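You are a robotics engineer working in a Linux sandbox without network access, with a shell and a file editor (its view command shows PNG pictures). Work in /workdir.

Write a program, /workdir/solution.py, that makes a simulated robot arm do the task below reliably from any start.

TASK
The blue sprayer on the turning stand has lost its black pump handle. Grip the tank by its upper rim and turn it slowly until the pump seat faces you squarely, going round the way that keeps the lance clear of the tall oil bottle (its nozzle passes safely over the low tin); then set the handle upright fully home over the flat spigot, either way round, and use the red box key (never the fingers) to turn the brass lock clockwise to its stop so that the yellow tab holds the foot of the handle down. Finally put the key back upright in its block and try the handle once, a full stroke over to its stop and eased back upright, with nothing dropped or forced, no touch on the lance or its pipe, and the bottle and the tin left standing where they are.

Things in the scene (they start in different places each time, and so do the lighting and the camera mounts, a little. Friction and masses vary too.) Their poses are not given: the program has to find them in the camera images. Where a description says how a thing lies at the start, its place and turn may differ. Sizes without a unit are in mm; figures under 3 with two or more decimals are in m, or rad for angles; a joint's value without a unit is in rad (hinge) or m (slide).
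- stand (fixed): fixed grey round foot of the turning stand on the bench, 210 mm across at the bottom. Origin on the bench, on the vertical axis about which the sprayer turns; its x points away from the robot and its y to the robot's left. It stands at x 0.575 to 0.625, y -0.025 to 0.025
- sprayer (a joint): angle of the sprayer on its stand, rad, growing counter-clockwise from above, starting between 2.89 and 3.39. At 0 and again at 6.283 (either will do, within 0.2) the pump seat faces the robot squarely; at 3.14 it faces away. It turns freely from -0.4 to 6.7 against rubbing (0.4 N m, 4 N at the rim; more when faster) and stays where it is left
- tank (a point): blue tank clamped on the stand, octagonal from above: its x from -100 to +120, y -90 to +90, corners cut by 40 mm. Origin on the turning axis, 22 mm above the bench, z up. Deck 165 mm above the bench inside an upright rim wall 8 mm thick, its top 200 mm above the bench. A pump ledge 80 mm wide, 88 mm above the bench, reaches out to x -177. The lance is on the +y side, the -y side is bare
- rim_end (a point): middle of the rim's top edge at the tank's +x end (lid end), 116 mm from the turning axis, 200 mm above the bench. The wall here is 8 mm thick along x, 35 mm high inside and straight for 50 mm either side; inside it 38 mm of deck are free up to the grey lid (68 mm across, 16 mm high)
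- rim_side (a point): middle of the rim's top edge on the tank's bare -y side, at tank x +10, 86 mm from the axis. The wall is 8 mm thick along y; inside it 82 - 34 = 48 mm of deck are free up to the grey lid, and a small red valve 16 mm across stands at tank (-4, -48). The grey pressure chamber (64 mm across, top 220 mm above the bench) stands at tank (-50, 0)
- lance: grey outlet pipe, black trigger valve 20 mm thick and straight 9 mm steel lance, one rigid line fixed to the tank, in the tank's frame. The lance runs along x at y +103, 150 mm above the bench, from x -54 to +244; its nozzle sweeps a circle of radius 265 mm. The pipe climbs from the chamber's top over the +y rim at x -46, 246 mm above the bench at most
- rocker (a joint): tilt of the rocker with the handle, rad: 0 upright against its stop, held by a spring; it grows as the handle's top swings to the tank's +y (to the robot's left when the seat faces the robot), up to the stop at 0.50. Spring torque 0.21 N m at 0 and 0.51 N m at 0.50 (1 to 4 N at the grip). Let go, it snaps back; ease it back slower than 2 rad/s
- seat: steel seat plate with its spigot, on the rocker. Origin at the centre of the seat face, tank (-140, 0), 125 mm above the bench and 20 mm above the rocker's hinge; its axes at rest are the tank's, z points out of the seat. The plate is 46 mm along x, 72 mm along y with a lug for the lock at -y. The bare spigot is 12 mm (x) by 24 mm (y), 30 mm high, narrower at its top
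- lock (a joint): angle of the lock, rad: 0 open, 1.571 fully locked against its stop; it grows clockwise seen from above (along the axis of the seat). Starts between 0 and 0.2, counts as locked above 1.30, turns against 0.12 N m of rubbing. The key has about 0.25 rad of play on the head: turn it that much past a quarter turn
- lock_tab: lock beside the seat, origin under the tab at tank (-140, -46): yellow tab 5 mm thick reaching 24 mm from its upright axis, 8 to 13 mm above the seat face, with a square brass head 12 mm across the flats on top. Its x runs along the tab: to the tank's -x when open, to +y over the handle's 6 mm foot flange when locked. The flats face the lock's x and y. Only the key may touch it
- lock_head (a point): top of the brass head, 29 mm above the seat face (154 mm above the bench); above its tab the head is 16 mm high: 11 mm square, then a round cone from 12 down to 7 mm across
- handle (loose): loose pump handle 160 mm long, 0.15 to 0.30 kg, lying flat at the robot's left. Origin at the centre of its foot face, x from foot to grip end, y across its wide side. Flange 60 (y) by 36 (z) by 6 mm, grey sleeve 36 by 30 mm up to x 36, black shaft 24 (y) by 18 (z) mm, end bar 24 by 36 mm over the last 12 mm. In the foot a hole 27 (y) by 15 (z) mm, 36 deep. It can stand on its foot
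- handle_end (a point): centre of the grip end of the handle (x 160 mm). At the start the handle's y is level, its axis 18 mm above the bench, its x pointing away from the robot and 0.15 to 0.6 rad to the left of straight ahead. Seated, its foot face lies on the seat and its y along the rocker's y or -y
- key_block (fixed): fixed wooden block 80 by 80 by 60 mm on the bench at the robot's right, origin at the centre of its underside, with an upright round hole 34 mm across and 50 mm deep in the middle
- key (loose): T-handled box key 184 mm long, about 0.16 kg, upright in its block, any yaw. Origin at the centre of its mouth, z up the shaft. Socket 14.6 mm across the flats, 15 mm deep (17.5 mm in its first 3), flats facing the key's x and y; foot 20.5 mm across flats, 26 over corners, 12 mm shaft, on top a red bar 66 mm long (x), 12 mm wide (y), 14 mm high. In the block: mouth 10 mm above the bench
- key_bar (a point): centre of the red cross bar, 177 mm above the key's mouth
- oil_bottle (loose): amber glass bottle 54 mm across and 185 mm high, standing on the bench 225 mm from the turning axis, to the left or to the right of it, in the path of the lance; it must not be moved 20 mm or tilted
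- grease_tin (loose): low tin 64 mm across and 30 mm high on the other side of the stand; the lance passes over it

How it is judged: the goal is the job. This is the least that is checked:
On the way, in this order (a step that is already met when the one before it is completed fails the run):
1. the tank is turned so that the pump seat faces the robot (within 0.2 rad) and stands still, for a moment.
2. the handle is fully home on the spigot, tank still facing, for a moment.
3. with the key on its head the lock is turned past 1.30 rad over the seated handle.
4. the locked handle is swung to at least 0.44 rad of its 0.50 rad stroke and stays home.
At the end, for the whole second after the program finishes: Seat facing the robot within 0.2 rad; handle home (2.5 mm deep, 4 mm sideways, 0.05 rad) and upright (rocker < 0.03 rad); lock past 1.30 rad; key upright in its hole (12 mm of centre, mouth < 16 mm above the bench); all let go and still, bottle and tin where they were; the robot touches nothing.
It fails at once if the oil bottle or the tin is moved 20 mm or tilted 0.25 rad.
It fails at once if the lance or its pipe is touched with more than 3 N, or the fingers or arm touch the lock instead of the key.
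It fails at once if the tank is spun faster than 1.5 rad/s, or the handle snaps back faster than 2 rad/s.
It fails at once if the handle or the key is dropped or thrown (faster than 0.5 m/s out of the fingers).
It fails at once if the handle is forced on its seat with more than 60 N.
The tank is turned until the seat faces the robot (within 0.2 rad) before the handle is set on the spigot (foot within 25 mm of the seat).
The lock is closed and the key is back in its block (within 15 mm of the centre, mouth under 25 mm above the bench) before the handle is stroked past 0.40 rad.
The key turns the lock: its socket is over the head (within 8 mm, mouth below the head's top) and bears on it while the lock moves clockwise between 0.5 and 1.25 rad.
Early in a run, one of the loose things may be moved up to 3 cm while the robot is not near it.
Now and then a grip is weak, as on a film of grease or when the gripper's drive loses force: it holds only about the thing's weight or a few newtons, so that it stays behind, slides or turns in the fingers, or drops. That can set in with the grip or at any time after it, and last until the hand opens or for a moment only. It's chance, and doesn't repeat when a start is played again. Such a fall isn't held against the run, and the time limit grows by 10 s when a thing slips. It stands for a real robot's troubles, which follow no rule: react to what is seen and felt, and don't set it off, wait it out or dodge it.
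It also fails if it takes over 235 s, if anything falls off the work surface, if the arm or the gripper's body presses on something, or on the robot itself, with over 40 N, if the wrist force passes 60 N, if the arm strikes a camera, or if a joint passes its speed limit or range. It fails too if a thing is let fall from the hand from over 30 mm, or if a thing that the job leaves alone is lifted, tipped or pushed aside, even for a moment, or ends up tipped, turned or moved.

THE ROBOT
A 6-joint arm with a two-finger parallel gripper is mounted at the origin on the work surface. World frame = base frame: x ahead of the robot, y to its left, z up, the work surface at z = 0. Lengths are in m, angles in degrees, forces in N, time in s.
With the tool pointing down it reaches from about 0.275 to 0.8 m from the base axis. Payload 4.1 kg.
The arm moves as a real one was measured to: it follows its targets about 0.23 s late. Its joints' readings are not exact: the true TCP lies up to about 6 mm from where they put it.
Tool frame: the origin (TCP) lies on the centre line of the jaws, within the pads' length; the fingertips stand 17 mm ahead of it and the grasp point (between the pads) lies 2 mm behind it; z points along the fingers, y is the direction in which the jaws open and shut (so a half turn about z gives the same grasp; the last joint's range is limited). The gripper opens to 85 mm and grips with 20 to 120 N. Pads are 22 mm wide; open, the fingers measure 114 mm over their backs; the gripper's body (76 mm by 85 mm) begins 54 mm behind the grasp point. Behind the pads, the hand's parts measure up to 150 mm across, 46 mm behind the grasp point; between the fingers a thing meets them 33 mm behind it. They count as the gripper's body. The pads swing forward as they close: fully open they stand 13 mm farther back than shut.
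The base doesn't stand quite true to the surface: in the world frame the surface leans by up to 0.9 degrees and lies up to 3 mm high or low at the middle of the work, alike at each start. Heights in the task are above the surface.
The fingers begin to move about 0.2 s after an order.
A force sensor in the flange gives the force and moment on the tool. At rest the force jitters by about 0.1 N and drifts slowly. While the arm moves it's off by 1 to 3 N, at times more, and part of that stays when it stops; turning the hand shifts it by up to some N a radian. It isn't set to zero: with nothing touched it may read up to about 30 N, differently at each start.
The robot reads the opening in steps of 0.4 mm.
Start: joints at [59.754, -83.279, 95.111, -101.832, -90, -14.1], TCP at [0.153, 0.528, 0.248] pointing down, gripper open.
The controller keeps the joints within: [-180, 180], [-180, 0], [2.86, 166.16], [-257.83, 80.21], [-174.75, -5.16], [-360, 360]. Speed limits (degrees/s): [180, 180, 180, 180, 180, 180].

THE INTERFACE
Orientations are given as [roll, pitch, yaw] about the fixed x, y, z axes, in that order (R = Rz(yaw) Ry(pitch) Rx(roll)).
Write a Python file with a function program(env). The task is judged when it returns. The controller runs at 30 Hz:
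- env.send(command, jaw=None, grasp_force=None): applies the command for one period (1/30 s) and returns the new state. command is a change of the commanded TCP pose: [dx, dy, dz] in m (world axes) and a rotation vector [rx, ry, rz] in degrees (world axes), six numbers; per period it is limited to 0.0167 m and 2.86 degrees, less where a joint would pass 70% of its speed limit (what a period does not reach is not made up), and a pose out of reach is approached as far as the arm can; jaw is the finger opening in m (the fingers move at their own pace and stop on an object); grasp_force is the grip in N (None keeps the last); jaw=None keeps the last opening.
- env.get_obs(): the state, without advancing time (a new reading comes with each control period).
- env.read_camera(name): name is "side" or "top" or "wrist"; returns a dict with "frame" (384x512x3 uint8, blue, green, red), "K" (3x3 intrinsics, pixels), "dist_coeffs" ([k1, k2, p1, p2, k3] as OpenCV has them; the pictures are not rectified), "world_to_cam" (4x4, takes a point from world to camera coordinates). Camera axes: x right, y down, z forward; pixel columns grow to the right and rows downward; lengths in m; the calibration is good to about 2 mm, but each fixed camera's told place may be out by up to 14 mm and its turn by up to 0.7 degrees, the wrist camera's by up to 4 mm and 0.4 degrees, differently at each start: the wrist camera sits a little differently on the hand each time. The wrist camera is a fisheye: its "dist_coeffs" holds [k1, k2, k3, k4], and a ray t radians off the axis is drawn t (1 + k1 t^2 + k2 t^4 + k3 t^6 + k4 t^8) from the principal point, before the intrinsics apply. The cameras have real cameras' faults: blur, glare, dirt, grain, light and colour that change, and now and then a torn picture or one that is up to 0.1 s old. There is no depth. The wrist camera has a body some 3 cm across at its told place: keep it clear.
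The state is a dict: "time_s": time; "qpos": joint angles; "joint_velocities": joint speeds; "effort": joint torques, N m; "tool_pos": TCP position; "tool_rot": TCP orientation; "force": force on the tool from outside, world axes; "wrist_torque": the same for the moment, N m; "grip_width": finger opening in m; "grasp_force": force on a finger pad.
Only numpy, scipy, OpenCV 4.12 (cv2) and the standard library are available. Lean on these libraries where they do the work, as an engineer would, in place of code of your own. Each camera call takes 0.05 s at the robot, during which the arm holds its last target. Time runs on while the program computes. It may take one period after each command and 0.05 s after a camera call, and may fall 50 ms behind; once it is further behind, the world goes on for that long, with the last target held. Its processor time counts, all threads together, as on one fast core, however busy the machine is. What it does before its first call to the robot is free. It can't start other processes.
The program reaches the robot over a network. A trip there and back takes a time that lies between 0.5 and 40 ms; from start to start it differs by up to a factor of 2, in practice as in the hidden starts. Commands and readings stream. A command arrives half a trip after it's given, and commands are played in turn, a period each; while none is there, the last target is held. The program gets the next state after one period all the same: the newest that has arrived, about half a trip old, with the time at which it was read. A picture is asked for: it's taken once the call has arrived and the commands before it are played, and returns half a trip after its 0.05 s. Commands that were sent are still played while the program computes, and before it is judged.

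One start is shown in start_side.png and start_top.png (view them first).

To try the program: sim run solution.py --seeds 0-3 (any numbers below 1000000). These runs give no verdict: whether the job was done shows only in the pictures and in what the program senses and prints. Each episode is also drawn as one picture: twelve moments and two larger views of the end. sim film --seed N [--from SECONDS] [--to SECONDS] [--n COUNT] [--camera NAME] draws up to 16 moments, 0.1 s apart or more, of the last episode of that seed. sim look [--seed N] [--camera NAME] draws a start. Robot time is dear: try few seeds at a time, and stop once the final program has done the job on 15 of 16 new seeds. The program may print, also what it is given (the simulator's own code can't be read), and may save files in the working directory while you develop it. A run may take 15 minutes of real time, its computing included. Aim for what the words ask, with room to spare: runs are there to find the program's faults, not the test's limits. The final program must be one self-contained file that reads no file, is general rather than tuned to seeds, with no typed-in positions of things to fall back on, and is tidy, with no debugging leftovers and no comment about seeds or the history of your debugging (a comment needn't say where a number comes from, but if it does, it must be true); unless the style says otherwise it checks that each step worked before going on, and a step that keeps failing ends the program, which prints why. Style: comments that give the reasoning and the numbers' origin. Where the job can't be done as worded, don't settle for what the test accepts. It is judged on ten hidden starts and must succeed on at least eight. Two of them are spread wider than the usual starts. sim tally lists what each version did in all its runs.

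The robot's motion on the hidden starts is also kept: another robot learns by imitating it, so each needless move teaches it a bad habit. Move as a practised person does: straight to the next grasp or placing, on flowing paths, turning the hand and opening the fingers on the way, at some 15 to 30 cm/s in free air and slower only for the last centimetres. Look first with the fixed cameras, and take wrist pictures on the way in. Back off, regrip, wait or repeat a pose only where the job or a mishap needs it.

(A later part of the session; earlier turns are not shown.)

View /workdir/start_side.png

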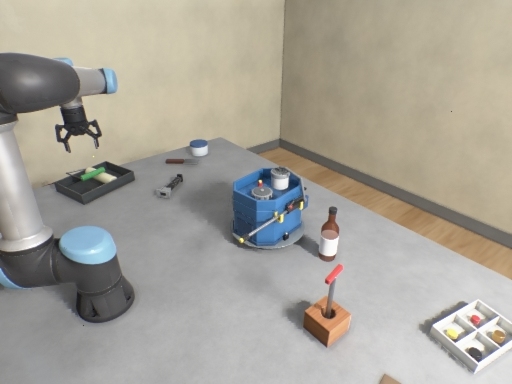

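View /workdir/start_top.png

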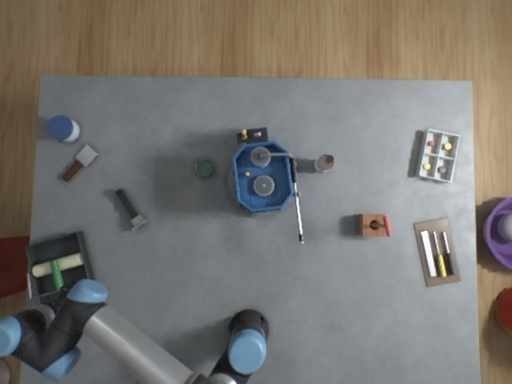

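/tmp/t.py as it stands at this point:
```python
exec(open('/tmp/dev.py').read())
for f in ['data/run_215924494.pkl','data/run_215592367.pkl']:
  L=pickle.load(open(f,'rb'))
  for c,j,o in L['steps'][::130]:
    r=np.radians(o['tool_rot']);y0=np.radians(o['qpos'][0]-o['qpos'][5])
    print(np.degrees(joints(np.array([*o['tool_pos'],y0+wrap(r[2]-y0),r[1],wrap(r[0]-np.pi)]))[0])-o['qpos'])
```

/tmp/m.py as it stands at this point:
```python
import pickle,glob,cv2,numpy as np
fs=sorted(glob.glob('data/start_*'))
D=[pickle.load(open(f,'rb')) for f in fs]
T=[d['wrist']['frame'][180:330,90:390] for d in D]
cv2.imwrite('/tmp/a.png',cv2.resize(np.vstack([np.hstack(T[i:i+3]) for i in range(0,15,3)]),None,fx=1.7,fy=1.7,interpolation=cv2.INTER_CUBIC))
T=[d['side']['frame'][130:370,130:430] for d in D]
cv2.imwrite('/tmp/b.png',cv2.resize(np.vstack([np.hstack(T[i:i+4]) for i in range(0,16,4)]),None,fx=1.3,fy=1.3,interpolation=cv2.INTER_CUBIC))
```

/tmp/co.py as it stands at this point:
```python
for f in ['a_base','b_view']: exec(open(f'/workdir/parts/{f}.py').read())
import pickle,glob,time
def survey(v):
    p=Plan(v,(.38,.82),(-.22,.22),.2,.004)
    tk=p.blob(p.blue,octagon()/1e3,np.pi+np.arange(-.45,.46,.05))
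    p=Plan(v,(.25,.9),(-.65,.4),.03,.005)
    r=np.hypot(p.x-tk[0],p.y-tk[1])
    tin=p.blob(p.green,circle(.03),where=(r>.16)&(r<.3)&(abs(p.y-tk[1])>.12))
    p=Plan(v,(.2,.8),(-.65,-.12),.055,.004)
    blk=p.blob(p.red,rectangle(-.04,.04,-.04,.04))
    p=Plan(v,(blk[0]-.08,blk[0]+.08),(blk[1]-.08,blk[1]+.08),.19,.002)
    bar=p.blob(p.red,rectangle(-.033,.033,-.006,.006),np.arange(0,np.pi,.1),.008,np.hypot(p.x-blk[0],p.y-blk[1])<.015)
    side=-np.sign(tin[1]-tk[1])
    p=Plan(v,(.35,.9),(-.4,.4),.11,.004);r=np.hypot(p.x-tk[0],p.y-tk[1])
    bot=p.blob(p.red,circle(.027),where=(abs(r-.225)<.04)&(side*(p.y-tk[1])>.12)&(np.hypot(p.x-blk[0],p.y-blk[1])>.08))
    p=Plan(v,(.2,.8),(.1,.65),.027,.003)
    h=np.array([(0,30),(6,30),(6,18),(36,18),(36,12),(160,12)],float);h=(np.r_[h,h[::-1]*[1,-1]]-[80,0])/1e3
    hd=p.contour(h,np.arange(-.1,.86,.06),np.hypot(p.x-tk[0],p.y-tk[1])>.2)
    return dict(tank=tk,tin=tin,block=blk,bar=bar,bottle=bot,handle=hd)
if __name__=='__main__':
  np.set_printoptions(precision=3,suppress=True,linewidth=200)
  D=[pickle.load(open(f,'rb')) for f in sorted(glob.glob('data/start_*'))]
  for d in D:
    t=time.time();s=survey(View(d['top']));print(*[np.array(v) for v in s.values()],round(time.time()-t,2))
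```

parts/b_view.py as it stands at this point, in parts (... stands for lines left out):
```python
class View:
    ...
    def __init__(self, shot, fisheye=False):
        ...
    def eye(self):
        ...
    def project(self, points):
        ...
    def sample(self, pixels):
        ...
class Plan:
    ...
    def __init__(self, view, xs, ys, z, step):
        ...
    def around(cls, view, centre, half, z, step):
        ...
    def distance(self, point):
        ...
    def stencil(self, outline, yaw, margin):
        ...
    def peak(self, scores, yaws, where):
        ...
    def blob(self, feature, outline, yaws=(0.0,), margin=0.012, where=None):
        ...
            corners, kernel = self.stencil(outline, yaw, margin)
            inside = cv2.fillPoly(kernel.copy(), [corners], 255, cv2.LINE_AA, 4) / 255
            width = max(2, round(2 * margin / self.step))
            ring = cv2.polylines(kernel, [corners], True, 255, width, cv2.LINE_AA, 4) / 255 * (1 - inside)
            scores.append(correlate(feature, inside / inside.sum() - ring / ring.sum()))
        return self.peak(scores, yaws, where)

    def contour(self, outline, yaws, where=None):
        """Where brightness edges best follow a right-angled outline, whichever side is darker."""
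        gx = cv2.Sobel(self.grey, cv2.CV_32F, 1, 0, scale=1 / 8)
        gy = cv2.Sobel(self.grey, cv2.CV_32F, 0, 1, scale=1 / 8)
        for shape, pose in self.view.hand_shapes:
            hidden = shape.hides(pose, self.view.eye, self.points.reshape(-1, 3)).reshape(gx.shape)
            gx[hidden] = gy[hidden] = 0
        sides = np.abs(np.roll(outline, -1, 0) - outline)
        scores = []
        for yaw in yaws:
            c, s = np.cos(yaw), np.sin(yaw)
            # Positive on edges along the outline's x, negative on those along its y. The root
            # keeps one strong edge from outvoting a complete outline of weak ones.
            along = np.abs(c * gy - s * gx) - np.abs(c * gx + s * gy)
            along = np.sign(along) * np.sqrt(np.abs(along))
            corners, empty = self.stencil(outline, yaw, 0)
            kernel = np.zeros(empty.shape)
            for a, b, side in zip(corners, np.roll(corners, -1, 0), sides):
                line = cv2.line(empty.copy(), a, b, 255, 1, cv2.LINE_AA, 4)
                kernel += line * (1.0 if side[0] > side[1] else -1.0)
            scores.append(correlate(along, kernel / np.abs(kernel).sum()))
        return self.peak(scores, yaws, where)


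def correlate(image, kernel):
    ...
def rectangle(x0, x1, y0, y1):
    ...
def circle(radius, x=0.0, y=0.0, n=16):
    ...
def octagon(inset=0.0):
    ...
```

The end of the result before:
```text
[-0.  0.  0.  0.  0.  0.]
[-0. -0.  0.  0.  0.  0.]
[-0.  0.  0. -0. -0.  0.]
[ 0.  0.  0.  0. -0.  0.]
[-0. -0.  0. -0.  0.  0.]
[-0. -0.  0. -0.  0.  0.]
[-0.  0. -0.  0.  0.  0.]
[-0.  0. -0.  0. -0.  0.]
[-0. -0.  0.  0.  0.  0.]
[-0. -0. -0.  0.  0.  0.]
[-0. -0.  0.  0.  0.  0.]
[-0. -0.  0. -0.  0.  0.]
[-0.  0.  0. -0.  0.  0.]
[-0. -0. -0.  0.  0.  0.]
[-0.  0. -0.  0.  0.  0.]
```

```bash
cd /workdir; cat > parts/f_job.py <<'E'


# ---------------------------------------------------------------- the job
RIM_RADIUS, RIM_HEIGHT = 0.116, 0.200
CRUISE = 0.295  # TCP height at which the fingertips clear the pipe (246 mm) by 3 cm
LEVEL = 0.008  # rad: spread of the bench's lean (up to 0.9 degrees) as a prior for fits
# Offsets tried when a part stands on top of its mate: rings finer than the 3 mm of clearance.
PROBES = np.vstack([circle(0.0025, n=4)[[0, 2, 1, 3]], circle(0.0048, n=8)])


def attempts(what, step, recover, tries=4):
    """Run a step, and after a mishap recover and run it again; the last mishap ends the job."""
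    for remaining in reversed(range(tries)):
        try:
            return step()
        except Failure as why:
            if not remaining:
                raise Failure(f"{what}: {why}") from None
            print(f"{what}: {why}; trying again")
            recover()


def clearance(pose, opening, obstacles):
    """Least distance from the hand, camera and wrist to upright cylinders (x, y, radius, top)."""
    w = opening / 2
    balls = [(x, s * y, z, r) for s in (1, -1) for x, y, z, r in (  # centres and radii, tool frame
        (0.005, w + 0.004, 0.011, 0.006), (-0.005, w + 0.004, 0.011, 0.006), (0, w + 0.005, -0.010, 0.011),
        (0, w + 0.018, -0.030, 0.015), (0, 0.052, -0.055, 0.018))]
    balls += [(0, 0, z, 0.043) for z in np.arange(-0.085, -0.27, -0.03)] + [(0.068, 0.022, -0.125, 0.022)]
    balls, T = np.array(balls), tool(pose)
    q1 = joints(pose)[0][0]
    left = np.array([-np.sin(q1), np.cos(q1), 0])
    first_wrist = T[:3, 3] - 0.2564 * T[:3, 2] - 0.1 * np.cross(T[:3, 2], left)
    centres = np.vstack([apply(T, balls[:, :3]), first_wrist - np.outer([0, 0.07, 0.14], left)])
    radii = np.r_[balls[:, 3], [0.045] * 3]
    obstacles = np.array(obstacles)
    beside = norm(centres[:, None, :2] - obstacles[:, :2], axis=2) - obstacles[:, 2]
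    above = centres[:, 2:] - obstacles[:, 3]
    return (np.hypot(np.maximum(beside, 0), np.maximum(above, 0)) - radii[:, None]).min()


class Job:
    def __init__(self, env):
        self.env, self.arm = env, Arm(env)
        self.top_error = np.zeros(2)  # what the top camera is off by, learnt at the tank

    def say(self, text):
        print(f"{self.arm.obs['time_s']:5.1f} s  {text}")

    def top_view(self):
        view = View(self.env.read_camera("top"))
        view.T = view.T @ frame((*self.top_error, 0))
        return view

    def rise(self, height):
        """Open the fingers and go straight up, as the first part of any recovery."""
        arm = self.arm
        arm.release(0.04)
        arm.glide((shifted(arm.pose, dz=max(height - arm.pose[2], 0.01)), FAST))

    # ------------------------------------------------------------ finding things from above
    def find_tank(self):
        view = self.top_view()
        plan = Plan(view, (0.30, 0.90), (-0.36, 0.36), RIM_HEIGHT, 0.006)
        x, y, yaw, score = plan.blob(plan.blue, octagon() / 1e3, np.pi + np.arange(-0.48, 0.49, 0.08))
        if score < 0.08:  # a tank scores 0.2 to 0.4
            raise Failure("no blue tank in sight")
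        self.tank = frame((x, y, 0), yaw)
        self.find_neighbours(view)

    def find_neighbours(self, view):
        """The green tin is the surer sight; the bottle must then show on the other side."""
        axis = self.tank[:2, 3]
        plan = Plan.around(view, axis, 0.34, 0.03, 0.005)
        ring = (np.abs(plan.distance(axis) - 0.225) < 0.06) & (np.abs(plan.y - axis[1]) > 0.14)
        *self.tin, _, green = plan.blob(plan.green, circle(0.03), where=ring)
        plan = Plan.around(view, axis, 0.34, 0.11, 0.005)
        across = (plan.y - axis[1]) * (self.tin[1] - axis[1]) < 0
        # The wooden block is reddish too, but unlike the bottle's shoulder much yellower still.
        amber = plan.red - 2 * np.maximum(-plan.blue - 0.35, 0)
        *self.bottle, _, red = plan.blob(amber, circle(0.027), where=ring & across)
        if green < 0.035 or red < 0.015:  # about half of the least seen
            raise Failure("cannot tell the bottle from the tin")

    def find_key(self, view):
        plan = Plan(view, (0.15, 0.85), (-0.68, -0.05), 0.055, 0.005)
        x, y, _, score = plan.blob(-plan.blue, rectangle(-0.04, 0.04, -0.04, 0.04),
                                   where=plan.distance(self.tank[:2, 3]) > 0.19)
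        if score < 0.08:
            raise Failure("no key block in sight")
        self.block = frame((x, y, 0))
        self.bar_yaw = self.red_bar(view, (x, y), 0.187)[2]

    @staticmethod
    def red_bar(view, near, height):
        """The key's bar. Lack of green tells its red from the wood's orange."""
        plan = Plan.around(view, near, 0.06, height, 0.002)
        return plan.blob(-plan.green, rectangle(-0.033, 0.033, -0.006, 0.006), np.arange(0, np.pi, 0.13),
                         0.008, plan.distance(near) < 0.016)

    @staticmethod
    def lying_handle(plan, yaws, where):
        half = np.array([(0, 30), (6, 30), (6, 18), (36, 18), (36, 12), (160, 12)]) - (80, 0)
        x, y, yaw, score = plan.contour(np.r_[half, half[::-1] * (1, -1)] / 1e3, yaws, where)
        return frame((x, y, 0.018), yaw) @ frame((-0.08, 0, 0)), score

    def find_handle(self, view):
        plan = Plan(view, (0.15, 0.85), (0.03, 0.70), 0.027, 0.0035)
        self.handle, score = self.lying_handle(plan, np.arange(-0.25, 1.05, 0.08),
                                               plan.distance(self.tank[:2, 3]) > 0.22)
        if score < 0.1:
            raise Failure("no handle in sight")

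    def obstacles(self):
        on_tank = [(0.03, 0, 0.105, 0.2), (-0.01, 0, 0.105, 0.2), (-0.14, -0.015, 0.065, 0.155)]
        on_tank += [(-0.046, y, 0.02, 0.246) for y in (0, 0.05, 0.1)]
        on_tank += [(x, 0.103, 0.02, 0.165) for x in np.arange(-0.05, 0.26, 0.03)]
        return [(*self.bottle, 0.027, 0.185), (*self.tin, 0.032, 0.03), (*self.block[:2, 3], 0.057, 0.06),
                *((*apply(self.tank, (x, y, 0))[:2], r, top) for x, y, r, top in on_tank)]

    # ------------------------------------------------------------ 1. the tank
    def at_rim(self, angle, height=0.0):
        """Hand over the rim's lid end, jaws across the wall, with the tank at this angle."""
        x, y, z = self.rim_centre
        return np.array([x + RIM_RADIUS * np.cos(angle), y + RIM_RADIUS * np.sin(angle), z + height,
                         angle - np.pi / 2, 0, 0])

    def measure_tank(self, view, spread):
        """Fit the rim in a wrist picture, its angle being known to within `spread`."""
        plan = Plan.around(view, self.tank[:2, 3], 0.2, RIM_HEIGHT, 0.005)
        x, y, angle, _ = plan.blob(plan.blue, octagon() / 1e3, self.angle + np.arange(-spread, spread, 0.06),
                                   where=plan.distance(self.tank[:2, 3]) < 0.055)
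        tank, quality = fit([view], TANK, frame((x, y, 0), angle), [0.01, 0.01, 0.005, LEVEL, LEVEL, 0.1],
                            [0.012, 0.012, 0, 0, 0, 0.09], pivot=(0, 0, RIM_HEIGHT))
        if quality < 0.55:
            raise Failure("the rim is not where it was expected")
        self.rim_centre = apply(tank, (0, 0, RIM_HEIGHT))
        self.angle += wrap(heading(tank) - self.angle)
        self.tank = frame(self.rim_centre - (0, 0, RIM_HEIGHT), self.angle)

    def approach_tank(self):
        arm = self.arm
        # The nozzle starts on the robot's side of the tank and passes round the tin's side.
        self.goal = 2 * np.pi if self.tin[1] < self.tank[1, 3] else 0.0
        self.angle = heading(self.tank) % (2 * np.pi)
        self.rim_centre = apply(self.tank, (0, 0, RIM_HEIGHT))
        arm.jaw = 0.032  # the inner finger then keeps 11 mm from the lid
        arm.glide((self.at_rim(self.angle, 0.07), FAST))

    def turn_tank(self):
        arm, seen_from_top = self.arm, self.tank[:2, 3].copy()
        first = not self.top_error.any()
        self.measure_tank(arm.look(), 0.2 if first else 0.6)
        if first:
            self.top_error = seen_from_top - self.tank[:2, 3]
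        self.say(f"tank at {np.round(self.rim_centre, 4)} angle {self.angle:.3f}")
        # The pads take the top 21 mm of the 35 mm wall.
        arm.glide((self.at_rim(self.angle, 0.03), FAST / 2), (self.at_rim(self.angle, -0.004), NEAR), guard=15)
        arm.grip(40, 0.008)
        wall, start = arm.width, self.angle
        offset = arm.pose[:3] - self.at_rim(start)[:3]
        # 0.7 rad/s is half the limit. The hand gives way across the rim and up and down, for the
        # axis is known only to 2 mm and leans; along the rim it drives.
        ramp = np.hanning(27) / np.hanning(27).sum()
        periods = max(1, round(abs(self.goal - start) / 0.7 / DT))
        for share in np.cumsum(np.convolve(np.ones(periods) / periods, ramp)):
            self.angle = start + share * (self.goal - start)
            along, give = np.array([-np.sin(self.angle), np.cos(self.angle), 0]), arm.give()
            offset += give - along * (along @ give)
            arm.step(shifted(self.at_rim(self.angle), *offset))
            if arm.width > wall + 0.003 or norm(arm.force) > 35:  # a lagging wall prises the jaws open
                raise Failure("the rim slipped in the fingers")
        arm.jaw = 0.032
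        arm.step(arm.pose)
        self.overview = self.top_view()
        self.measure_tank(arm.look(), 0.3)
        arm.release(0.032)
        self.say(f"tank at {np.round(self.rim_centre, 4)} angle {self.angle:.3f} {offset*1e3}")
        if abs(self.angle - self.goal) > 0.08:
            raise Failure("the tank stayed behind")
        self.seat = self.tank @ SEAT_ON_TANK
        self.say("the seat faces the robot")

    # ------------------------------------------------------------ 2. the handle
    def plan_grasp(self, choices=None):
        """Choose where and how to take the lying handle so that it can be set upright in one go.

        The hand leans towards the grip end by `tilt` and, after the quarter turn, towards the robot
        by the rest. Too much tilt is out of reach at the bench; too little folds the arm up at the seat.
        """
        obstacles, best = self.obstacles(), None
        for tilt, along, opening in choices or itertools.product(
                np.radians([45, 38, 30, 22]), (0.09, 0.1, 0.075), (0.046, 0.036)):
            # The TCP 8 mm above the axis keeps the pads' lower corners 6 mm off the bench.
            grasp = self.handle @ tool([along, 0, 0.008, np.pi, -tilt, 0])
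            pose = self.arm.pose_of(grasp)
            seated = self.arm.pose_of(self.seat @ UPRIGHT @ inv(self.handle) @ grasp)
            room = min(clearance(pose, opening, obstacles), 0.8 - joints(shifted(pose, dz=0.08))[1],
                       joints(seated)[1] - 0.15)
            if best is None or room > best[0] + 0.002:
                best = room, pose, (tilt, along, opening)
            if room > 0.02:
                break
        self.say(f"grasp {best[0]:.3f} {best[2]}")
        if best[0] < -0.005:
            raise Failure("there is no room to take it")
        return best[1:]

    def pick_handle(self):
        arm = self.arm
        pose, (_, _, arm.jaw) = self.plan_grasp()
        hover = shifted(pose, dz=0.07)
        legs = [(hover, FAST)]
        if norm(hover[:2] - arm.pose[:2]) > 0.06:
            # Up out of the rim, across above the pipe and the bottle, and down from over the handle.
            over = shifted(hover, *0.15 * (arm.pose[:2] - hover[:2]))
            over[2] = CRUISE - 0.02
            over[3:] += 0.25 * (arm.pose[3:] - hover[3:])
            legs = [(shifted(arm.pose, dz=max(CRUISE - arm.pose[2], 0)), FAST), (over, FAST), *legs]
        arm.glide(*legs)

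        view = arm.look()
        middle = apply(self.handle, (0.08, 0, 0))
        plan = Plan.around(view, middle, 0.14, 0.027, 0.0025)
        handle, _ = self.lying_handle(plan, heading(self.handle) + np.arange(-0.2, 0.21, 0.05),
                                      plan.distance(middle) < 0.05)
        self.handle, quality = fit([view], HANDLE, handle, [0.01, 0.01, 0.004, LEVEL, LEVEL, 0.05],
                                   [0.012, 0.005, 0.004, 0, 0, 0.04], pivot=(0.05, 0, 0))
        self.say(f"handle {np.round(self.handle[:3,3],4)} {quality:.2f}")
        if quality < 0.5:
            raise Failure("it is not where it was expected")
        pose, (_, along, arm.jaw) = self.plan_grasp()
        arm.glide((shifted(pose, dz=0.03), FAST / 2), (shifted(pose, dz=0.008), NEAR), (pose, NEAR / 2), guard=12)
        arm.grip(100, 0.024)
        arm.holding = arm.width
        self.grip_point = np.array([along, 0, 0])
        self.held = centred(inv(tool(arm.pose)) @ self.handle, self.grip_point)

    def hand_for(self, place):
        """Hand pose that puts the thing in the fingers at this place."""
        return self.arm.pose_of(place @ inv(self.held))

    def measure_held(self, view, shape, sigma, search):
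        """Fit the thing in the fingers, where it can only slide and turn between the pads."""
        pose, quality = fit([view], shape, view.hand @ self.held, sigma, search, pivot=self.grip_point)
        self.say(f"held {np.round(apply(inv(view.hand)@pose,[0,0,0])*1e3,1)} was {np.round(self.held[:3,3]*1e3,1)} {quality:.2f}")
        if quality < 0.45:
            raise Failure("it is not in the fingers as it was taken")
        self.held = inv(view.hand) @ pose
        return pose

    def measure_seat(self, view, shape, reach, others=()):
        seat, quality = fit([view], shape, self.seat, [0.01, 0.01, 0.004, LEVEL, LEVEL, 0.03],
                            [reach, reach, 0.006, 0, 0, 0], others)
        self.say(f"seat {np.round(seat[:3,3]*1e3,1)} {heading(seat):.3f} {quality:.2f}")
        if quality < 0.5:
            raise Failure("the seat is not where it was expected")
        self.seat = frame(seat[:3, 3], heading(seat))

    def mate(self, place, height, depths, speeds, home):
        """Lower the held part from `height` above its place. If it stands on its mate, lift it a
        little and try beside. `home` is the height at which it counts as being on."""
        arm = self.arm
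        start = shifted(self.hand_for(place), dz=height)
        arm.glide((shifted(start, dz=0.004), NEAR), (start, NEAR / 2), blend=0.45)
        for offset in PROBES:
            left = height + arm.pose[2] - start[2]
            depth, touched = arm.lower(np.subtract(depths, height - left), speeds)
            self.say(f"mate left {1e3*(left-depth):.1f} {touched} moved {np.round((arm.pose-start)[:2]*1e3,1)} F {np.round(arm.force,1)}")
            if left - depth < home:
                return
            arm.glide((shifted(arm.pose, dz=0.002), NEAR), blend=0.2)
            arm.glide((np.r_[start[:2] + offset, arm.pose[2:]], NEAR), blend=0.3)
        raise Failure("it would not go on")

    def seat_handle(self):
        arm = self.arm
        hover = self.hand_for(frame((0, 0, 0.05)) @ self.seat @ UPRIGHT)  # foot 20 mm over the spigot
        # Up and a little back, away from the bottle; upright by the time it is beside the seat.
        up = shifted(arm.pose, *-0.04 * self.handle[:2, 0], 0.12)
        beside = shifted(hover, -0.025, np.clip(up[1] - hover[1], -0.08, 0.08), 0.01)
        arm.glide((up, FAST), (beside, FAST), (hover, FAST / 2))
        view = arm.look()
        handle = self.measure_held(view, HANDLE, [0.003, 0.001, 0.003, 0.01, 0.03, 0.01],
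                                   [0.012, 0, 0.006, 0, 0.1, 0])
        self.measure_seat(view, SEAT, 0.012, [(HANDLE, handle)])
        # Slow where it can strike: on the spigot's top and shoulder (30 to 20 mm) and on the seat.
        self.mate(self.seat @ UPRIGHT, 0.034, [0, 0.014, 0.018, 0.026, 0.030, 0.038],
                  [0.011, 0.011, 0.03, 0.03, 0.008, 0.008], home=0.005)
        arm.release(0.05)
        self.say("the handle is home")

    # ------------------------------------------------------------ 3. the lock
    def pick_key(self):
        arm = self.arm
        # Either way round will do; between the hand's yaws at the seat and at the lock is shortest.
        middle = np.pi + arm.pose[3] + wrap(-arm.pose[3]) + np.pi if 0 else arm.pose[3] + wrap(np.pi - arm.pose[3])
        yaw = middle + 0.35 + wrap(self.bar_yaw - middle - 0.35, np.pi)
        hover = np.array([*self.block[:2, 3], 0.25, yaw, 0, 0])
        legs = [(hover, FAST)]
        if norm(hover[:2] - arm.pose[:2]) > 0.06:
            back = shifted(arm.pose, *-0.075 * tool(arm.pose)[:3, 2])  # off the handle, along the fingers
            aside = back + 0.3 * (hover - back)
            aside[[0, 2]] = back[0], CRUISE
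            legs = [(back, FAST), (aside, FAST), *legs]
        arm.jaw = 0.05
        arm.glide(*legs)
        view = arm.look()
        plan = Plan.around(view, self.block[:2, 3], 0.11, 0.06, 0.003)
        x, y, turn, _ = plan.blob(-plan.blue, rectangle(-0.04, 0.04, -0.04, 0.04), np.arange(-0.75, 0.8, 0.15),
                                  where=plan.distance(self.block[:2, 3]) < 0.04)
        self.block, quality = fit([view], BLOCK, frame((x, y, 0), turn), [0.01, 0.01, 0.005, LEVEL, LEVEL, 0.1],
                                  [0.01, 0.01, 0, 0, 0, 0.1], pivot=(0, 0, 0.06))
        x, y, turn, _ = self.red_bar(view, self.block[:2, 3], self.block[2, 3] + 0.19)
        key = frame((x, y, self.block[2, 3] + 0.01), yaw + wrap(turn - yaw, np.pi))
        key, key_quality = fit([view], KEY, key, [0.005, 0.005, 0.002, 0.015, 0.015, 0.1],
                               [0.004, 0.004, 0, 0, 0, 0.1], [(BLOCK, self.block)], KEY_BAR)
        self.say(f"block {np.round(self.block[:3,3]*1e3,1)} {quality:.2f} key {np.round(key[:3,3]*1e3,1)} {np.round(apply(key,KEY_BAR)*1e3,1)} {key_quality:.2f}")
        if min(quality, key_quality) < 0.5:
            raise Failure("the key does not stand in its block")
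        # The bar in the middle of the pads, whose tips then hold the shaft too.
        pose = arm.pose_of(frame(apply(key, KEY_BAR - (0, 0, 0.005)), heading(key), 0, np.pi))
        arm.jaw = 0.036
        arm.glide((shifted(pose, dz=0.035), FAST / 2), (pose, NEAR), guard=12)
        arm.grip(80, 0.012)
        arm.holding = arm.width
        self.grip_point = KEY_BAR
        self.held = centred(inv(tool(arm.pose)) @ key, KEY_BAR)

    def measure_key(self, view):
        return self.measure_held(view, KEY, [0.002, 0.0007, 0.002, 0.005, 0.02, 0.01], [0.003, 0, 0.004, 0, 0.06, 0])

    def key_on_lock(self):
        """The key fully on the open lock's head (14 mm over the seat), the camera on the side away
        from the handle. The lock starts at 0 to 0.2 rad, so 0.1 is always within the key's play."""
        return self.seat @ frame((0, LOCK_Y, 0.014), -np.pi / 2 - 0.1)

    def carry_key_to_lock(self):
        arm = self.arm
        # The mouth 2 cm over the head and to one side, so that the key does not hide it.
        hover = shifted(self.hand_for(self.key_on_lock()), -0.02, -0.01, 0.035)
        out = shifted(arm.pose, dz=0.09)
        high = out + 0.3 * (hover - out)
        high[:3] = *(out[:2] + 0.1 * (hover[:2] - out[:2])), arm.pose[2] + 0.195  # over the bottle's top
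        arm.glide((shifted(arm.pose, dz=0.02), NEAR), (out, FAST), (high, FAST), (hover, FAST))

    def turn_lock(self):
        arm = self.arm
        view = arm.look()
        self.measure_seat(view, SEATED, 0.012, [(KEY, self.measure_key(view))])
        # The 3 mm lead-in meets the head's cone 15 mm above home, and the flats meet 7 mm above.
        self.mate(self.key_on_lock(), 0.019, [0, 0.014, 0.023], [0.013, 0.011, 0.008], home=0.0045)
        arm.glide((shifted(arm.pose, dz=0.0012), NEAR), blend=0.2)

        def turn_by(angle):
            """Clockwise about the upright through the key's mouth, giving way sideways."""
            mouth = (tool(arm.pose) @ self.held)[:3, 3]
            at = apply(twist([*arm.give(2)[:2], 0, 0, 0, -angle], mouth), arm.pose[:3])
            arm.step(np.r_[at, arm.pose[3] - angle, arm.pose[4:]])

        # The stop is due after 1.571 - 0.1 + 0.25 of play = 1.72 rad. The sensor's moment drifts
        # as the hand turns, so the stop is felt against the moment of the last stretch before it.
        turned, rate, running = 0.0, 0.0, []
        while True:
            rate = min(rate + 2.5 * DT, np.interp(turned, [1.35, 1.6], [0.9, 0.25]))
            turn_by(rate * DT)
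            turned += rate * DT
            if turned < 1.5:
                running = running[-8:] + [arm.moment[2]]
            if arm.moment[2] - np.median(running) > 0.2 or turned > 2.05:
                break
        self.say(f"turned {turned:.2f} M {arm.moment[2]:.2f} run {np.median(running):.2f}")
        for share in np.hanning(14) / np.hanning(14).sum():
            turn_by(-0.2 * share)  # back to the middle of the play, so that the key lifts off freely
        if not 1.45 < turned < 2.05:
            raise Failure("the lock's stop was not felt where it should be")
        self.say("the lock is at its stop")

    def return_key(self):
        arm = self.arm
        yaw = heading(tool(arm.pose) @ self.held)

        def in_block():
            return frame(apply(self.block, (0, 0, 0.01)), yaw)

        hover = shifted(self.hand_for(in_block()), dz=0.075)  # the mouth 25 mm over the block
        off = shifted(arm.pose, dz=0.06)
        high = off + 0.85 * (hover - off)
        high[2] = hover[2] + 0.12
        arm.glide((shifted(arm.pose, dz=0.015), NEAR), (off, FAST), (high, FAST), (hover, FAST))
        view = arm.look()
        self.block, quality = fit([view], BLOCK, self.block, [0.003, 0.003, 0.001, 0.003, 0.003, 0.03],
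                                  [0.004, 0.004, 0, 0, 0, 0], [(KEY, self.measure_key(view))], (0, 0, 0.06))
        self.say(f"block {np.round(self.block[:3,3]*1e3,1)} {quality:.2f}")
        self.mate(in_block(), 0.055, [0, 0.008, 0.014, 0.040, 0.050, 0.061],
                  [0.02, 0.02, 0.07, 0.07, 0.009, 0.009], home=0.008)
        arm.release(0.045)
        self.say("the key is back")

    # ------------------------------------------------------------ 4. the trial stroke
    def lock_angle(self, view):
        """Direction of the yellow tab, clockwise from open."""
        angles, radii = np.meshgrid(np.arange(-0.2, 1.9, 0.05), np.arange(0.012, 0.023, 0.002))
        ring = np.dstack([-radii * np.cos(angles), LOCK_Y + radii * np.sin(angles), np.full_like(radii, 0.013)])
        b, g, r = cv2.split(np.log(view.sample(view.project(apply(self.seat, ring))) + 8))
        yellow = ((g + r) / 2 - b).mean(0)
        weight = np.maximum(yellow - (yellow.max() + yellow.min()) / 2, 0)
        return float(weight @ angles[0] / weight.sum())

    def try_handle(self):
        arm = self.arm

        def on_handle(swing, height=0.143):
            """Hand over the handle's top 17 mm, swung with it about the hinge 20 mm under the seat."""
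            return arm.pose_of(self.seat @ twist([0, 0, 0, -swing, 0, 0], (0, 0, -0.02))
                               @ tool([0, 0, height, np.pi, 0, 0]))

        hover = on_handle(0, 0.20)
        arm.jaw = 0.046
        arm.glide((shifted(arm.pose, dz=0.07), FAST), (shifted(hover, dy=-0.08), FAST), (hover, FAST))
        view = arm.look()
        self.measure_seat(view, SEATED, 0.008)
        self.say(f"lock angle {self.lock_angle(view):.2f}")
        arm.glide((on_handle(0, 0.175), FAST / 2), (on_handle(0), NEAR), guard=15)
        arm.grip(40, 0.024)
        offset = arm.pose[:3] - on_handle(0)[:3]

        def swing_to(swing):
            nonlocal offset
            along, give = np.array([0, np.cos(swing), -np.sin(swing)]), arm.give()
            offset += give - along * (along @ give)
            arm.step(shifted(on_handle(swing), *offset))
            print(f"{swing:.3f}", np.round(arm.force,1), np.round(arm.moment,2), round(arm.width,4), np.round(offset*1e3,1))

        swing, rate = 0.0, 0.0
        while swing < 0.58 and norm(arm.force) < 20:
            rate = min(rate + 1.2 * DT, np.interp(swing, [0.36, 0.47], [0.45, 0.1]))
            swing += rate * DT
            swing_to(swing)
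        arm.wait(0.2); self.env.read_camera("side"); arm.look()
        for u in np.linspace(0, np.pi, 55):
            swing_to(swing * (1 + np.cos(u)) / 2)
        arm.wait(0.1)
        arm.release(0.05)
        arm.glide((shifted(arm.pose, dz=0.07), FAST))
        self.measure_seat(arm.look(), SEATED, 0.008)


def centred(held, point):
    """A thing's pose in the tool frame after the jaws have closed on it: they square its y to
    theirs and centre the gripped point between them."""
    y = held[:3, 1]
    turn = Rotation.align_vectors([[0, np.sign(y[1]), 0]], [y])[0].as_rotvec()
    at = apply(held, point)
    return twist([0, -at[1], 0, *turn], at) @ held


def program(env):
    job = Job(env)
    try:
        job.arm.calibrate_camera()
        job.find_tank()
        job.approach_tank()
        job.turn_tank()
        job.find_neighbours(job.overview)
        job.find_key(job.overview)
        job.find_handle(job.overview)
        job.pick_handle()
        job.seat_handle()
        job.pick_key()
        job.carry_key_to_lock()
        job.turn_lock()
        job.return_key()
        job.try_handle()
    except Failure as why:
        print("Stopped:", why)
E
cat > build.sh <<'E'
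cd /workdir; cat parts/[a-f]_*.py > solution.py; cat solution.py parts/log.py > dev.py
E
sh build.sh
cat > /tmp/t.py <<'E'
exec(open('/workdir/solution.py').read())
import pickle,glob,time
np.set_printoptions(precision=3,suppress=True,linewidth=200)
class Env:
    def __init__(s,d):s.d=d
    def get_obs(s):return s.d['obs']
    def read_camera(s,n):return s.d[n]
pk=Plan.peak
S=[]
def peak(*a):
    r=pk(*a);S.append(r[3]);return r
Plan.peak=peak
for f in sorted(glob.glob('data/start_*')):
    S.clear();j=Job(Env(pickle.load(open(f,'rb'))));t=time.time();j.arm.calibrate_camera();j.find_tank();t1=time.time();v=j.top_view();j.find_key(v);j.find_handle(v)
    print(j.tank[:2,3],np.array(j.tin)-j.tank[:2,3],np.array(j.bottle)-j.tank[:2,3],j.block[:2,3],round(j.bar_yaw,2),j.handle[:2,3],round(heading(j.handle),2),np.array(S),round(t1-t,2),round(time.time()-t1,2),end=' ')
    j.tank=frame(j.tank[:3,3]);j.seat=j.tank@SEAT_ON_TANK;j.plan_grasp()
E
python3 /tmp/t.py
```

```text
[ 0.576 -0.024] [ 0.045 -0.2  ] [0.045 0.225] [ 0.55  -0.415] 0.39 [0.337 0.366] 0.55 [0.215 0.133 0.097 0.302 0.118 0.244] 0.14 0.33   0.0 s  grasp 0.065 (np.float64(0.7853981633974483), 0.09, 0.046)
[ 0.54 -0.03] [0.04  0.225] [ 0.03 -0.21] [ 0.42  -0.475] 1.43 [0.512 0.263] 0.15 [0.345 0.155 0.081 0.324 0.117 0.259] 0.09 0.19   0.0 s  grasp 0.020 (np.float64(0.7853981633974483), 0.09, 0.036)
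[0.594 0.018] [0.055 0.225] [ 0.045 -0.215] [ 0.55 -0.41] 2.6 [0.2   0.601] 0.31 [0.362 0.132 0.087 0.352 0.12  0.262] 0.09 0.18   0.0 s  grasp 0.039 (np.float64(0.7853981633974483), 0.09, 0.046)
[0.564 0.042] [ 0.035 -0.22 ] [0.04 0.21] [ 0.515 -0.305] 1.3 [0.459 0.36 ] -0.01 [0.337 0.165 0.122 0.351 0.126 0.284] 0.1 0.19   0.0 s  grasp 0.018 (np.float64(0.7853981633974483), 0.075, 0.046)
[ 0.6   -0.066] [ 0.045 -0.21 ] [0.045 0.21 ] [ 0.485 -0.435] 0.65 [0.196 0.597] 0.31 [0.346 0.142 0.127 0.3   0.126 0.279] 0.09 0.18   0.0 s  grasp 0.044 (np.float64(0.7853981633974483), 0.09, 0.046)
[0.534 0.06 ] [ 0.05 -0.21] [0.04  0.215] [ 0.43 -0.34] 0.52 [0.42  0.367] 0.07 [0.352 0.155 0.069 0.318 0.125 0.228] 0.09 0.19   0.0 s  grasp 0.016 (np.float64(0.7853981633974483), 0.075, 0.046)
[0.57  0.036] [0.05 0.22] [ 0.04 -0.21] [ 0.445 -0.385] 1.17 [0.193 0.59 ] 0.31 [0.37  0.138 0.058 0.345 0.127 0.271] 0.09 0.2   0.0 s  grasp 0.052 (np.float64(0.7853981633974483), 0.09, 0.046)
[0.576 0.078] [0.045 0.22 ] [ 0.035 -0.215] [ 0.495 -0.275] 0.91 [0.168 0.583] 0.31 [0.347 0.133 0.09  0.438 0.139 0.255] 0.11 0.19   0.0 s  grasp 0.071 (np.float64(0.7853981633974483), 0.09, 0.046)
[0.564 0.006] [ 0.04  -0.215] [0.04  0.215] [ 0.435 -0.375] 1.69 [0.179 0.587] 0.31 [0.391 0.151 0.12  0.356 0.121 0.269] 0.1 0.22   0.0 s  grasp 0.055 (np.float64(0.7853981633974483), 0.09, 0.046)
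[0.558 0.018] [0.055 0.22 ] [-0.09 -0.27] [ 0.45  -0.285] 1.17 [0.348 0.322] 0.63 [0.359 0.119 0.073 0.309 0.101 0.244] 0.09 0.21   0.0 s  grasp 0.051 (np.float64(0.7853981633974483), 0.09, 0.046)
[0.594 0.024] [ 0.05  -0.215] [0.04  0.215] [ 0.515 -0.32 ] 3.12 [0.452 0.315] 0.07 [0.352 0.141 0.111 0.378 0.133 0.265] 0.09 0.18   0.0 s  grasp 0.018 (np.float64(0.7853981633974483), 0.075, 0.046)
[0.558 0.042] [ 0.045 -0.215] [0.05  0.215] [ 0.37  -0.285] 2.73 [0.27  0.352] 0.31 [0.213 0.075 0.091 0.224 0.072 0.201] 0.15 0.25   0.0 s  grasp 0.053 (np.float64(0.7853981633974483), 0.09, 0.046)
[ 0.546 -0.054] [0.04  0.225] [ 0.045 -0.215] [ 0.49  -0.375] 1.82 [0.347 0.403] 0.87 [0.4   0.136 0.11  0.391 0.125 0.293] 0.09 0.18   0.0 s  grasp 0.053 (np.float64(0.7853981633974483), 0.09, 0.046)
[0.528 0.138] [ 0.055 -0.22 ] [0.055 0.215] [ 0.49  -0.315] 0.65 [0.321 0.4  ] 0.23 [0.309 0.152 0.099 0.297 0.115 0.222] 0.1 0.19   0.0 s  grasp 0.036 (np.float64(0.7853981633974483), 0.09, 0.046)
[ 0.57  -0.006] [0.045 0.225] [ 0.045 -0.21 ] [ 0.575 -0.33 ] 0.52 [0.168 0.601] 0.31 [0.358 0.112 0.059 0.282 0.131 0.236] 0.1 0.18   0.0 s  grasp 0.057 (np.float64(0.7853981633974483), 0.09, 0.046)
[ 0.6   -0.054] [ 0.055 -0.21 ] [0.035 0.22 ] [ 0.435 -0.44 ] 0.78 [0.443 0.316] 0.23 [0.315 0.117 0.069 0.291 0.127 0.247] 0.1 0.19   0.0 s  grasp 0.054 (np.float64(0.7853981633974483), 0.09, 0.046)
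```

```bash
cd /workdir; cat > /tmp/ed.py <<'E'
def sub(f,a,b):
    f='/workdir/parts/'+f;s=open(f).read();assert a in s,(f,a);open(f,'w').write(s.replace(a,b))
E
python3 - <<'E'
exec(open('/tmp/ed.py').read())
sub('b_view.py','''            scores.append(correlate(along, kernel / np.abs(kernel).sum()))''','''            # Edges 1.5 to 4.5 cm around it count against a place: clutter is full of straight lines.
            inner, outer = (cv2.polylines(cv2.fillPoly(empty.copy(), [corners], 1, shift=4), [corners], True, 1,
                                          round(2 * gap / self.step), shift=4) for gap in (0.015, 0.045))
            ring = outer - inner
            scores.append(correlate(along, kernel / np.abs(kernel).sum())
                          - correlate(np.abs(along), ring / ring.sum()))''')
sub('b_view.py','self.stencil(outline, yaw, 0)','self.stencil(outline, yaw, 0.045)')
sub('f_job.py','''        # The wooden block is reddish too, but unlike the bottle's shoulder much yellower still.
        amber = plan.red - 2 * np.maximum(-plan.blue - 0.35, 0)
        *self.bottle, _, red = plan.blob(amber, circle(0.027), where=ring & across)''','''        *self.bottle, _, red = plan.blob(plan.red, circle(0.027),
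                                         where=ring & across & (plan.distance(self.block[:2, 3]) > 0.085))''')
sub('f_job.py','''        self.find_neighbours(view)
''','''        self.find_key(view)
        self.find_neighbours(view)
''')
sub('f_job.py','''        job.find_neighbours(job.overview)
        job.find_key(job.overview)
''','''        job.find_key(job.overview)
        job.find_neighbours(job.overview)
''')
s=open('/tmp/t.py').read()
s=s.replace("r=pk(*a);S.append(r[3]);return r","r=pk(*a);S.append(r[3])\n    if a[0].step==.0035: S.append(pk(a[0],a[1],a[2],a[3]&(a[0].distance(r)>.1))[3])\n    return r").replace("j.find_key(v);","")
open('/tmp/t.py','w').write(s)
E
sh build.sh; python3 /tmp/t.py
```

```text
[ 0.576 -0.024] [ 0.045 -0.2  ] [0.045 0.225] [ 0.55  -0.415] 0.39 [0.337 0.366] 0.55 [0.215 0.302 0.118 0.133 0.097 0.146 0.091] 0.17 0.25   0.0 s  grasp 0.065 (np.float64(0.7853981633974483), 0.09, 0.046)
[ 0.54 -0.03] [0.04  0.225] [ 0.03 -0.21] [ 0.42  -0.475] 1.43 [0.512 0.263] 0.15 [0.345 0.324 0.117 0.155 0.081 0.177 0.115] 0.14 0.24   0.0 s  grasp 0.020 (np.float64(0.7853981633974483), 0.09, 0.036)
[0.594 0.018] [0.055 0.225] [ 0.045 -0.215] [ 0.55 -0.41] 2.6 [0.386 0.352] 0.55 [0.362 0.352 0.12  0.132 0.087 0.15  0.126] 0.15 0.25   0.0 s  grasp 0.065 (np.float64(0.7853981633974483), 0.09, 0.046)
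[0.564 0.042] [ 0.035 -0.22 ] [0.04 0.21] [ 0.515 -0.305] 1.3 [0.459 0.36 ] -0.01 [0.337 0.351 0.126 0.165 0.123 0.167 0.112] 0.12 0.28   0.0 s  grasp 0.018 (np.float64(0.7853981633974483), 0.075, 0.046)
[ 0.6   -0.066] [ 0.045 -0.21 ] [0.045 0.21 ] [ 0.485 -0.435] 0.65 [0.359 0.331] 0.71 [0.346 0.3   0.126 0.142 0.128 0.189 0.16 ] 0.15 0.25   0.0 s  grasp 0.089 (np.float64(0.7853981633974483), 0.09, 0.046)
[0.534 0.06 ] [ 0.05 -0.21] [0.04  0.215] [ 0.43 -0.34] 0.52 [0.42  0.367] 0.07 [0.352 0.318 0.125 0.155 0.069 0.139 0.104] 0.14 0.25   0.0 s  grasp 0.016 (np.float64(0.7853981633974483), 0.075, 0.046)
[0.57  0.036] [0.05 0.22] [ 0.04 -0.21] [ 0.445 -0.385] 1.17 [0.193 0.59 ] 0.31 [0.37  0.345 0.127 0.138 0.058 0.146 0.123] 0.11 0.23   0.0 s  grasp 0.052 (np.float64(0.7853981633974483), 0.09, 0.046)
[0.576 0.078] [0.045 0.22 ] [ 0.035 -0.215] [ 0.495 -0.275] 0.91 [0.393 0.379] 0.15 [0.347 0.438 0.139 0.133 0.09  0.146 0.125] 0.12 0.26   0.0 s  grasp 0.063 (np.float64(0.7853981633974483), 0.09, 0.046)
[0.564 0.006] [ 0.04  -0.215] [0.04  0.215] [ 0.435 -0.375] 1.69 [0.179 0.587] 0.31 [0.391 0.356 0.121 0.151 0.145 0.134 0.105] 0.15 0.23   0.0 s  grasp 0.055 (np.float64(0.7853981633974483), 0.09, 0.046)
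[0.558 0.018] [0.055 0.22 ] [ 0.04  -0.215] [ 0.45  -0.285] 1.17 [0.348 0.322] 0.63 [0.359 0.309 0.101 0.119 0.065 0.162 0.112] 0.1 0.12   0.0 s  grasp 0.051 (np.float64(0.7853981633974483), 0.09, 0.046)
[0.594 0.024] [ 0.05  -0.215] [0.04  0.215] [ 0.515 -0.32 ] 3.12 [0.452 0.315] 0.07 [0.352 0.378 0.133 0.141 0.131 0.146 0.123] 0.07 0.15   0.0 s  grasp 0.018 (np.float64(0.7853981633974483), 0.075, 0.046)
[0.558 0.042] [ 0.045 -0.215] [0.05  0.215] [ 0.37  -0.285] 2.73 [0.27  0.352] 0.31 [0.213 0.224 0.072 0.075 0.091 0.113 0.105] 0.11 0.25   0.0 s  grasp 0.053 (np.float64(0.7853981633974483), 0.09, 0.046)
[ 0.546 -0.054] [0.04  0.225] [ 0.045 -0.215] [ 0.49  -0.375] 1.82 [0.347 0.403] 0.87 [0.4   0.391 0.125 0.136 0.11  0.223 0.095] 0.14 0.23   0.0 s  grasp 0.053 (np.float64(0.7853981633974483), 0.09, 0.046)
[0.528 0.138] [ 0.055 -0.22 ] [0.055 0.215] [ 0.49  -0.315] 0.65 [0.321 0.4  ] 0.23 [0.309 0.297 0.115 0.152 0.099 0.135 0.084] 0.15 0.27   0.0 s  grasp 0.036 (np.float64(0.7853981633974483), 0.09, 0.046)
[ 0.57  -0.006] [0.045 0.225] [ 0.045 -0.21 ] [ 0.575 -0.33 ] 0.52 [0.347 0.422] 0.31 [0.358 0.282 0.131 0.112 0.059 0.16  0.123] 0.11 0.25   0.0 s  grasp 0.060 (np.float64(0.7853981633974483), 0.09, 0.046)
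[ 0.6   -0.054] [ 0.055 -0.21 ] [0.035 0.22 ] [ 0.435 -0.44 ] 0.78 [0.443 0.316] 0.23 [0.315 0.291 0.127 0.117 0.069 0.179 0.095] 0.1 0.23   0.0 s  grasp 0.054 (np.float64(0.7853981633974483), 0.09, 0.046)
```

```bash
cd /workdir; python3 - <<'E'
exec(open('/tmp/ed.py').read())
sub('b_view.py','''            # Edges 1.5 to 4.5 cm around it count against a place: clutter is full of straight lines.''','''            # Clutter is full of straight lines too, so the 1.5 to 4.5 cm around it must be bare bench.''')
sub('b_view.py','correlate(np.abs(along), ring / ring.sum())','correlate(clutter, ring / ring.sum())')
sub('b_view.py','''        for shape, pose in self.view.hand_shapes:''','''        unlike_bench = np.clip(np.abs(self.log).max(2) - 0.35, 0, 0.4)  # beyond what a shadow does
        clutter = np.sqrt(np.hypot(gx, gy)) + unlike_bench
        for shape, pose in self.view.hand_shapes:''')
sub('b_view.py','gx[hidden] = gy[hidden] = 0','gx[hidden] = gy[hidden] = clutter[hidden] = 0')
E
sh build.sh; python3 /tmp/t.py | cut -c1-170
```

```text
[ 0.576 -0.024] [ 0.045 -0.2  ] [0.045 0.225] [ 0.55  -0.415] 0.39 [0.337 0.366] 0.55 [0.215 0.302 0.118 0.133 0.097 0.116 0.042] 0.18 0.29   0.0 s  grasp 0.065 (np.float
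[ 0.54 -0.03] [0.04  0.225] [ 0.03 -0.21] [ 0.42  -0.475] 1.43 [0.476 0.266] 0.07 [0.345 0.324 0.117 0.155 0.081 0.142 0.029] 0.16 0.28   0.0 s  grasp 0.008 (np.float64(0
[0.594 0.018] [0.055 0.225] [ 0.045 -0.215] [ 0.55 -0.41] 2.6 [0.386 0.352] 0.55 [0.362 0.352 0.12  0.132 0.087 0.109 0.008] 0.15 0.28   0.0 s  grasp 0.065 (np.float64(0.
[0.564 0.042] [ 0.035 -0.22 ] [0.04 0.21] [ 0.515 -0.305] 1.3 [0.459 0.36 ] -0.01 [0.337 0.351 0.126 0.165 0.123 0.116 0.064] 0.2 0.31   0.0 s  grasp 0.018 (np.float64(0.
[ 0.6   -0.066] [ 0.045 -0.21 ] [0.045 0.21 ] [ 0.485 -0.435] 0.65 [0.359 0.331] 0.71 [0.346 0.3   0.126 0.142 0.128 0.154 0.054] 0.12 0.22   0.0 s  grasp 0.089 (np.float
[0.534 0.06 ] [ 0.05 -0.21] [0.04  0.215] [ 0.43 -0.34] 0.52 [0.42  0.367] 0.07 [0.352 0.318 0.125 0.155 0.069 0.102 0.064] 0.09 0.19   0.0 s  grasp 0.016 (np.float64(0.7
Traceback (most recent call last):
  File "/tmp/t.py", line 16, in <module>
    S.clear();j=Job(Env(pickle.load(open(f,'rb'))));t=time.time();j.arm.calibrate_camera();j.find_tank();t1=time.time();v=j.top_view();j.find_handle(v)
                                                                                                                                       ~~~~~~~~~~~~~^^^
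  File "<string>", line 714, in find_handle
Failure: no handle in sight
```

```bash
cd /workdir; python3 - <<'E'
exec(open('/tmp/ed.py').read())
sub('b_view.py','''            scores.append(correlate(along, kernel / np.abs(kernel).sum())
                          - correlate(clutter, ring / ring.sum()))
        return self.peak(scores, yaws, where)''','''            scores.append(correlate(along, kernel / np.abs(kernel).sum()))
            penalties.append(correlate(clutter, ring / ring.sum()))
        *rough, _, score = self.peak(np.subtract(scores, penalties), yaws, where)
        # A neighbour's clutter pushes that peak aside; the edges alone then place it.
        return *self.peak(scores, yaws, where & (self.distance(rough) < 0.05))[:3], score''')
sub('b_view.py','''- outline)
        scores = []''','''- outline)
        scores, penalties = [], []''')
sub('b_view.py','def contour(self, outline, yaws, where=None)','def contour(self, outline, yaws, where)')
sub('f_job.py','''        if score < 0.1:
            raise Failure("no handle''','''        if score < 0.03:
            raise Failure("no handle''')
E
sh build.sh; python3 /tmp/t.py | cut -c62-180; time sim run dev.py --seeds 0-1
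```

```text
 0.39 [0.337 0.366] 0.55 [0.215 0.302 0.118 0.133 0.097 0.116 0.042 0.244  -inf] 0.13 0.24   0.0 s  grasp 0.065 (np.flo
3 [0.512 0.263] 0.15 [0.345 0.324 0.117 0.155 0.081 0.142 0.029 0.259  -inf] 0.15 0.24   0.0 s  grasp 0.020 (np.float64
 [0.386 0.352] 0.55 [0.362 0.352 0.12  0.132 0.087 0.109 0.008 0.249  -inf] 0.11 0.24   0.0 s  grasp 0.065 (np.float64(
 [0.459 0.36 ] -0.01 [0.337 0.351 0.126 0.165 0.123 0.116 0.064 0.284  -inf] 0.12 0.24   0.0 s  grasp 0.018 (np.float64
 0.65 [0.359 0.331] 0.71 [0.346 0.3   0.126 0.142 0.128 0.154 0.054 0.273  -inf] 0.11 0.22   0.0 s  grasp 0.089 (np.flo
[0.42  0.367] 0.07 [0.352 0.318 0.125 0.155 0.069 0.102 0.064 0.228  -inf] 0.12 0.32   0.0 s  grasp 0.016 (np.float64(0
[0.396 0.352] 0.31 [0.37  0.345 0.127 0.138 0.058 0.087 0.048 0.228  -inf] 0.11 0.23   0.0 s  grasp 0.060 (np.float64(0
.91 [0.393 0.379] 0.15 [0.347 0.438 0.139 0.133 0.09  0.089 0.057 0.249  -inf] 0.11 0.24   0.0 s  grasp 0.063 (np.float
.69 [0.405 0.372] 0.23 [0.391 0.356 0.121 0.151 0.145 0.056 0.051 0.22   -inf] 0.11 0.23   0.0 s  grasp 0.055 (np.float
.17 [0.348 0.322] 0.63 [0.359 0.309 0.101 0.119 0.065 0.127 0.013 0.244  -inf] 0.15 0.29   0.0 s  grasp 0.051 (np.float
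.12 [0.452 0.315] 0.07 [0.352 0.378 0.133 0.141 0.131 0.102 0.039 0.265  -inf] 0.17 0.36   0.0 s  grasp 0.018 (np.float
.73 [0.27  0.352] 0.31 [0.213 0.224 0.072 0.075 0.091 0.089 0.033 0.201  -inf] 0.14 0.32   0.0 s  grasp 0.053 (np.float
 1.82 [0.347 0.403] 0.87 [0.4   0.391 0.125 0.136 0.11  0.2   0.026 0.293  -inf] 0.14 0.28   0.0 s  grasp 0.053 (np.flo
.65 [0.321 0.4  ] 0.23 [0.309 0.297 0.115 0.152 0.099 0.102 0.052 0.222  -inf] 0.14 0.27   0.0 s  grasp 0.036 (np.float
 0.52 [0.347 0.422] 0.31 [0.358 0.282 0.131 0.112 0.059 0.134 0.006 0.231  -inf] 0.15 0.27   0.0 s  grasp 0.060 (np.flo
 0.78 [0.443 0.316] 0.23 [0.315 0.291 0.127 0.117 0.069 0.157 0.019 0.247  -inf] 0.14 0.27   0.0 s  grasp 0.054 (np.flo
seed 0: ran (12.24 s, 0.05 s of it while the program computed)
  peaks (forces smoothed over 0.04 s; joint_speed as a share of its limit): {'wrist_N': 10.89, 'joint_speed': 0.27}
  printed:
      3.0 s  tank at [ 0.5626 -0.0175  0.2032] angle 2.908
     10.9 s  tank at [ 0.5625 -0.0187  0.2024] angle 6.259 [-0.16746479 -0.39811593 -3.41533495]
     10.9 s  the seat faces the robot
    Stopped: cannot tell the bottle from the tin
    LOG data/run_216663470.pkl
seed 1: ran (31.7 s, 0.11 s of it while the program computed)
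  peaks (forces smoothed over 0.04 s; joint_speed as a share of its limit): {'wrist_N': 24.16, 'joint_speed': 0.47}
  printed:
      3.1 s  tank at [ 0.5507 -0.0464  0.2015] angle 3.365
     11.0 s  tank at [ 0.545  -0.0424  0.1991] angle 0.021 [-1.97487446 -1.68032838 -3.13354211]
     11.0 s  the seat faces the robot
     11.0 s  grasp 0.007 (np.float64(0.7853981633974483), 0.1, 0.036)
     13.9 s  handle [0.5079 0.2318 0.0227] 0.92
     13.9 s  grasp 0.006 (np.float64(0.7853981633974483), 0.1, 0.036)
     19.0 s  held [65.3  0.  74.7] was [65.1 -0.  76.4] 0.89
     19.0 s  seat [414.1 -49.3 126.2] 0.024 0.88
     20.5 s  mate left 28.7 True moved [0.1 0. ] F [-1.9  1.6  9. ]
     21.2 s  mate left 28.7 True moved [ 2.1 -0.2] F [-5.3  0.9  8.3]
     22.4 s  mate left 24.6 True moved [-2.3  0. ] F [0.1 0.9 8.1]
     23.2 s  mate left 24.8 True moved [-0.3  2.3] F [-6.3  1.3  8.7]
     24.0 s  mate left 24.6 True moved [-0.2 -2.6] F [-2.1  0.3  9.4]
     24.8 s  mate left 24.8 True moved [ 4.5 -0.2] F [0.4 2.5 9.1]
     25.6 s  mate left 25.0 True moved [3.4 3.3] F [-0.4  2.   9.5]
     26.5 s  mate left 25.1 True moved [0.1 4.6] F [-2.  -0.4  8.7]
     27.3 s  mate left 25.0 True moved [-2.9  3.5] F [1.2 1.6 9.6]
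     28.3 s  mate left 24.6 True moved [-4.1  0.2] F [ 0.1  0.2 11.4]
     29.1 s  mate left 24.8 True moved [-3.2 -3.1] F [-3.3  1.5  8.5]
     29.9 s  mate left 24.7 True moved [ 0.1 -4.6] F [-2.5 -0.4  9.1]
    Stopped: it would not go on
    LOG data/run_216722595.pkl
seed 0 drawn, picture: /workdir/pics/film_22_0.png
seed 1 drawn, picture: /workdir/pics/film_22_1.png
2 run

real	1m57.961s
user	0m0.101s
sys	0m0.024s
```

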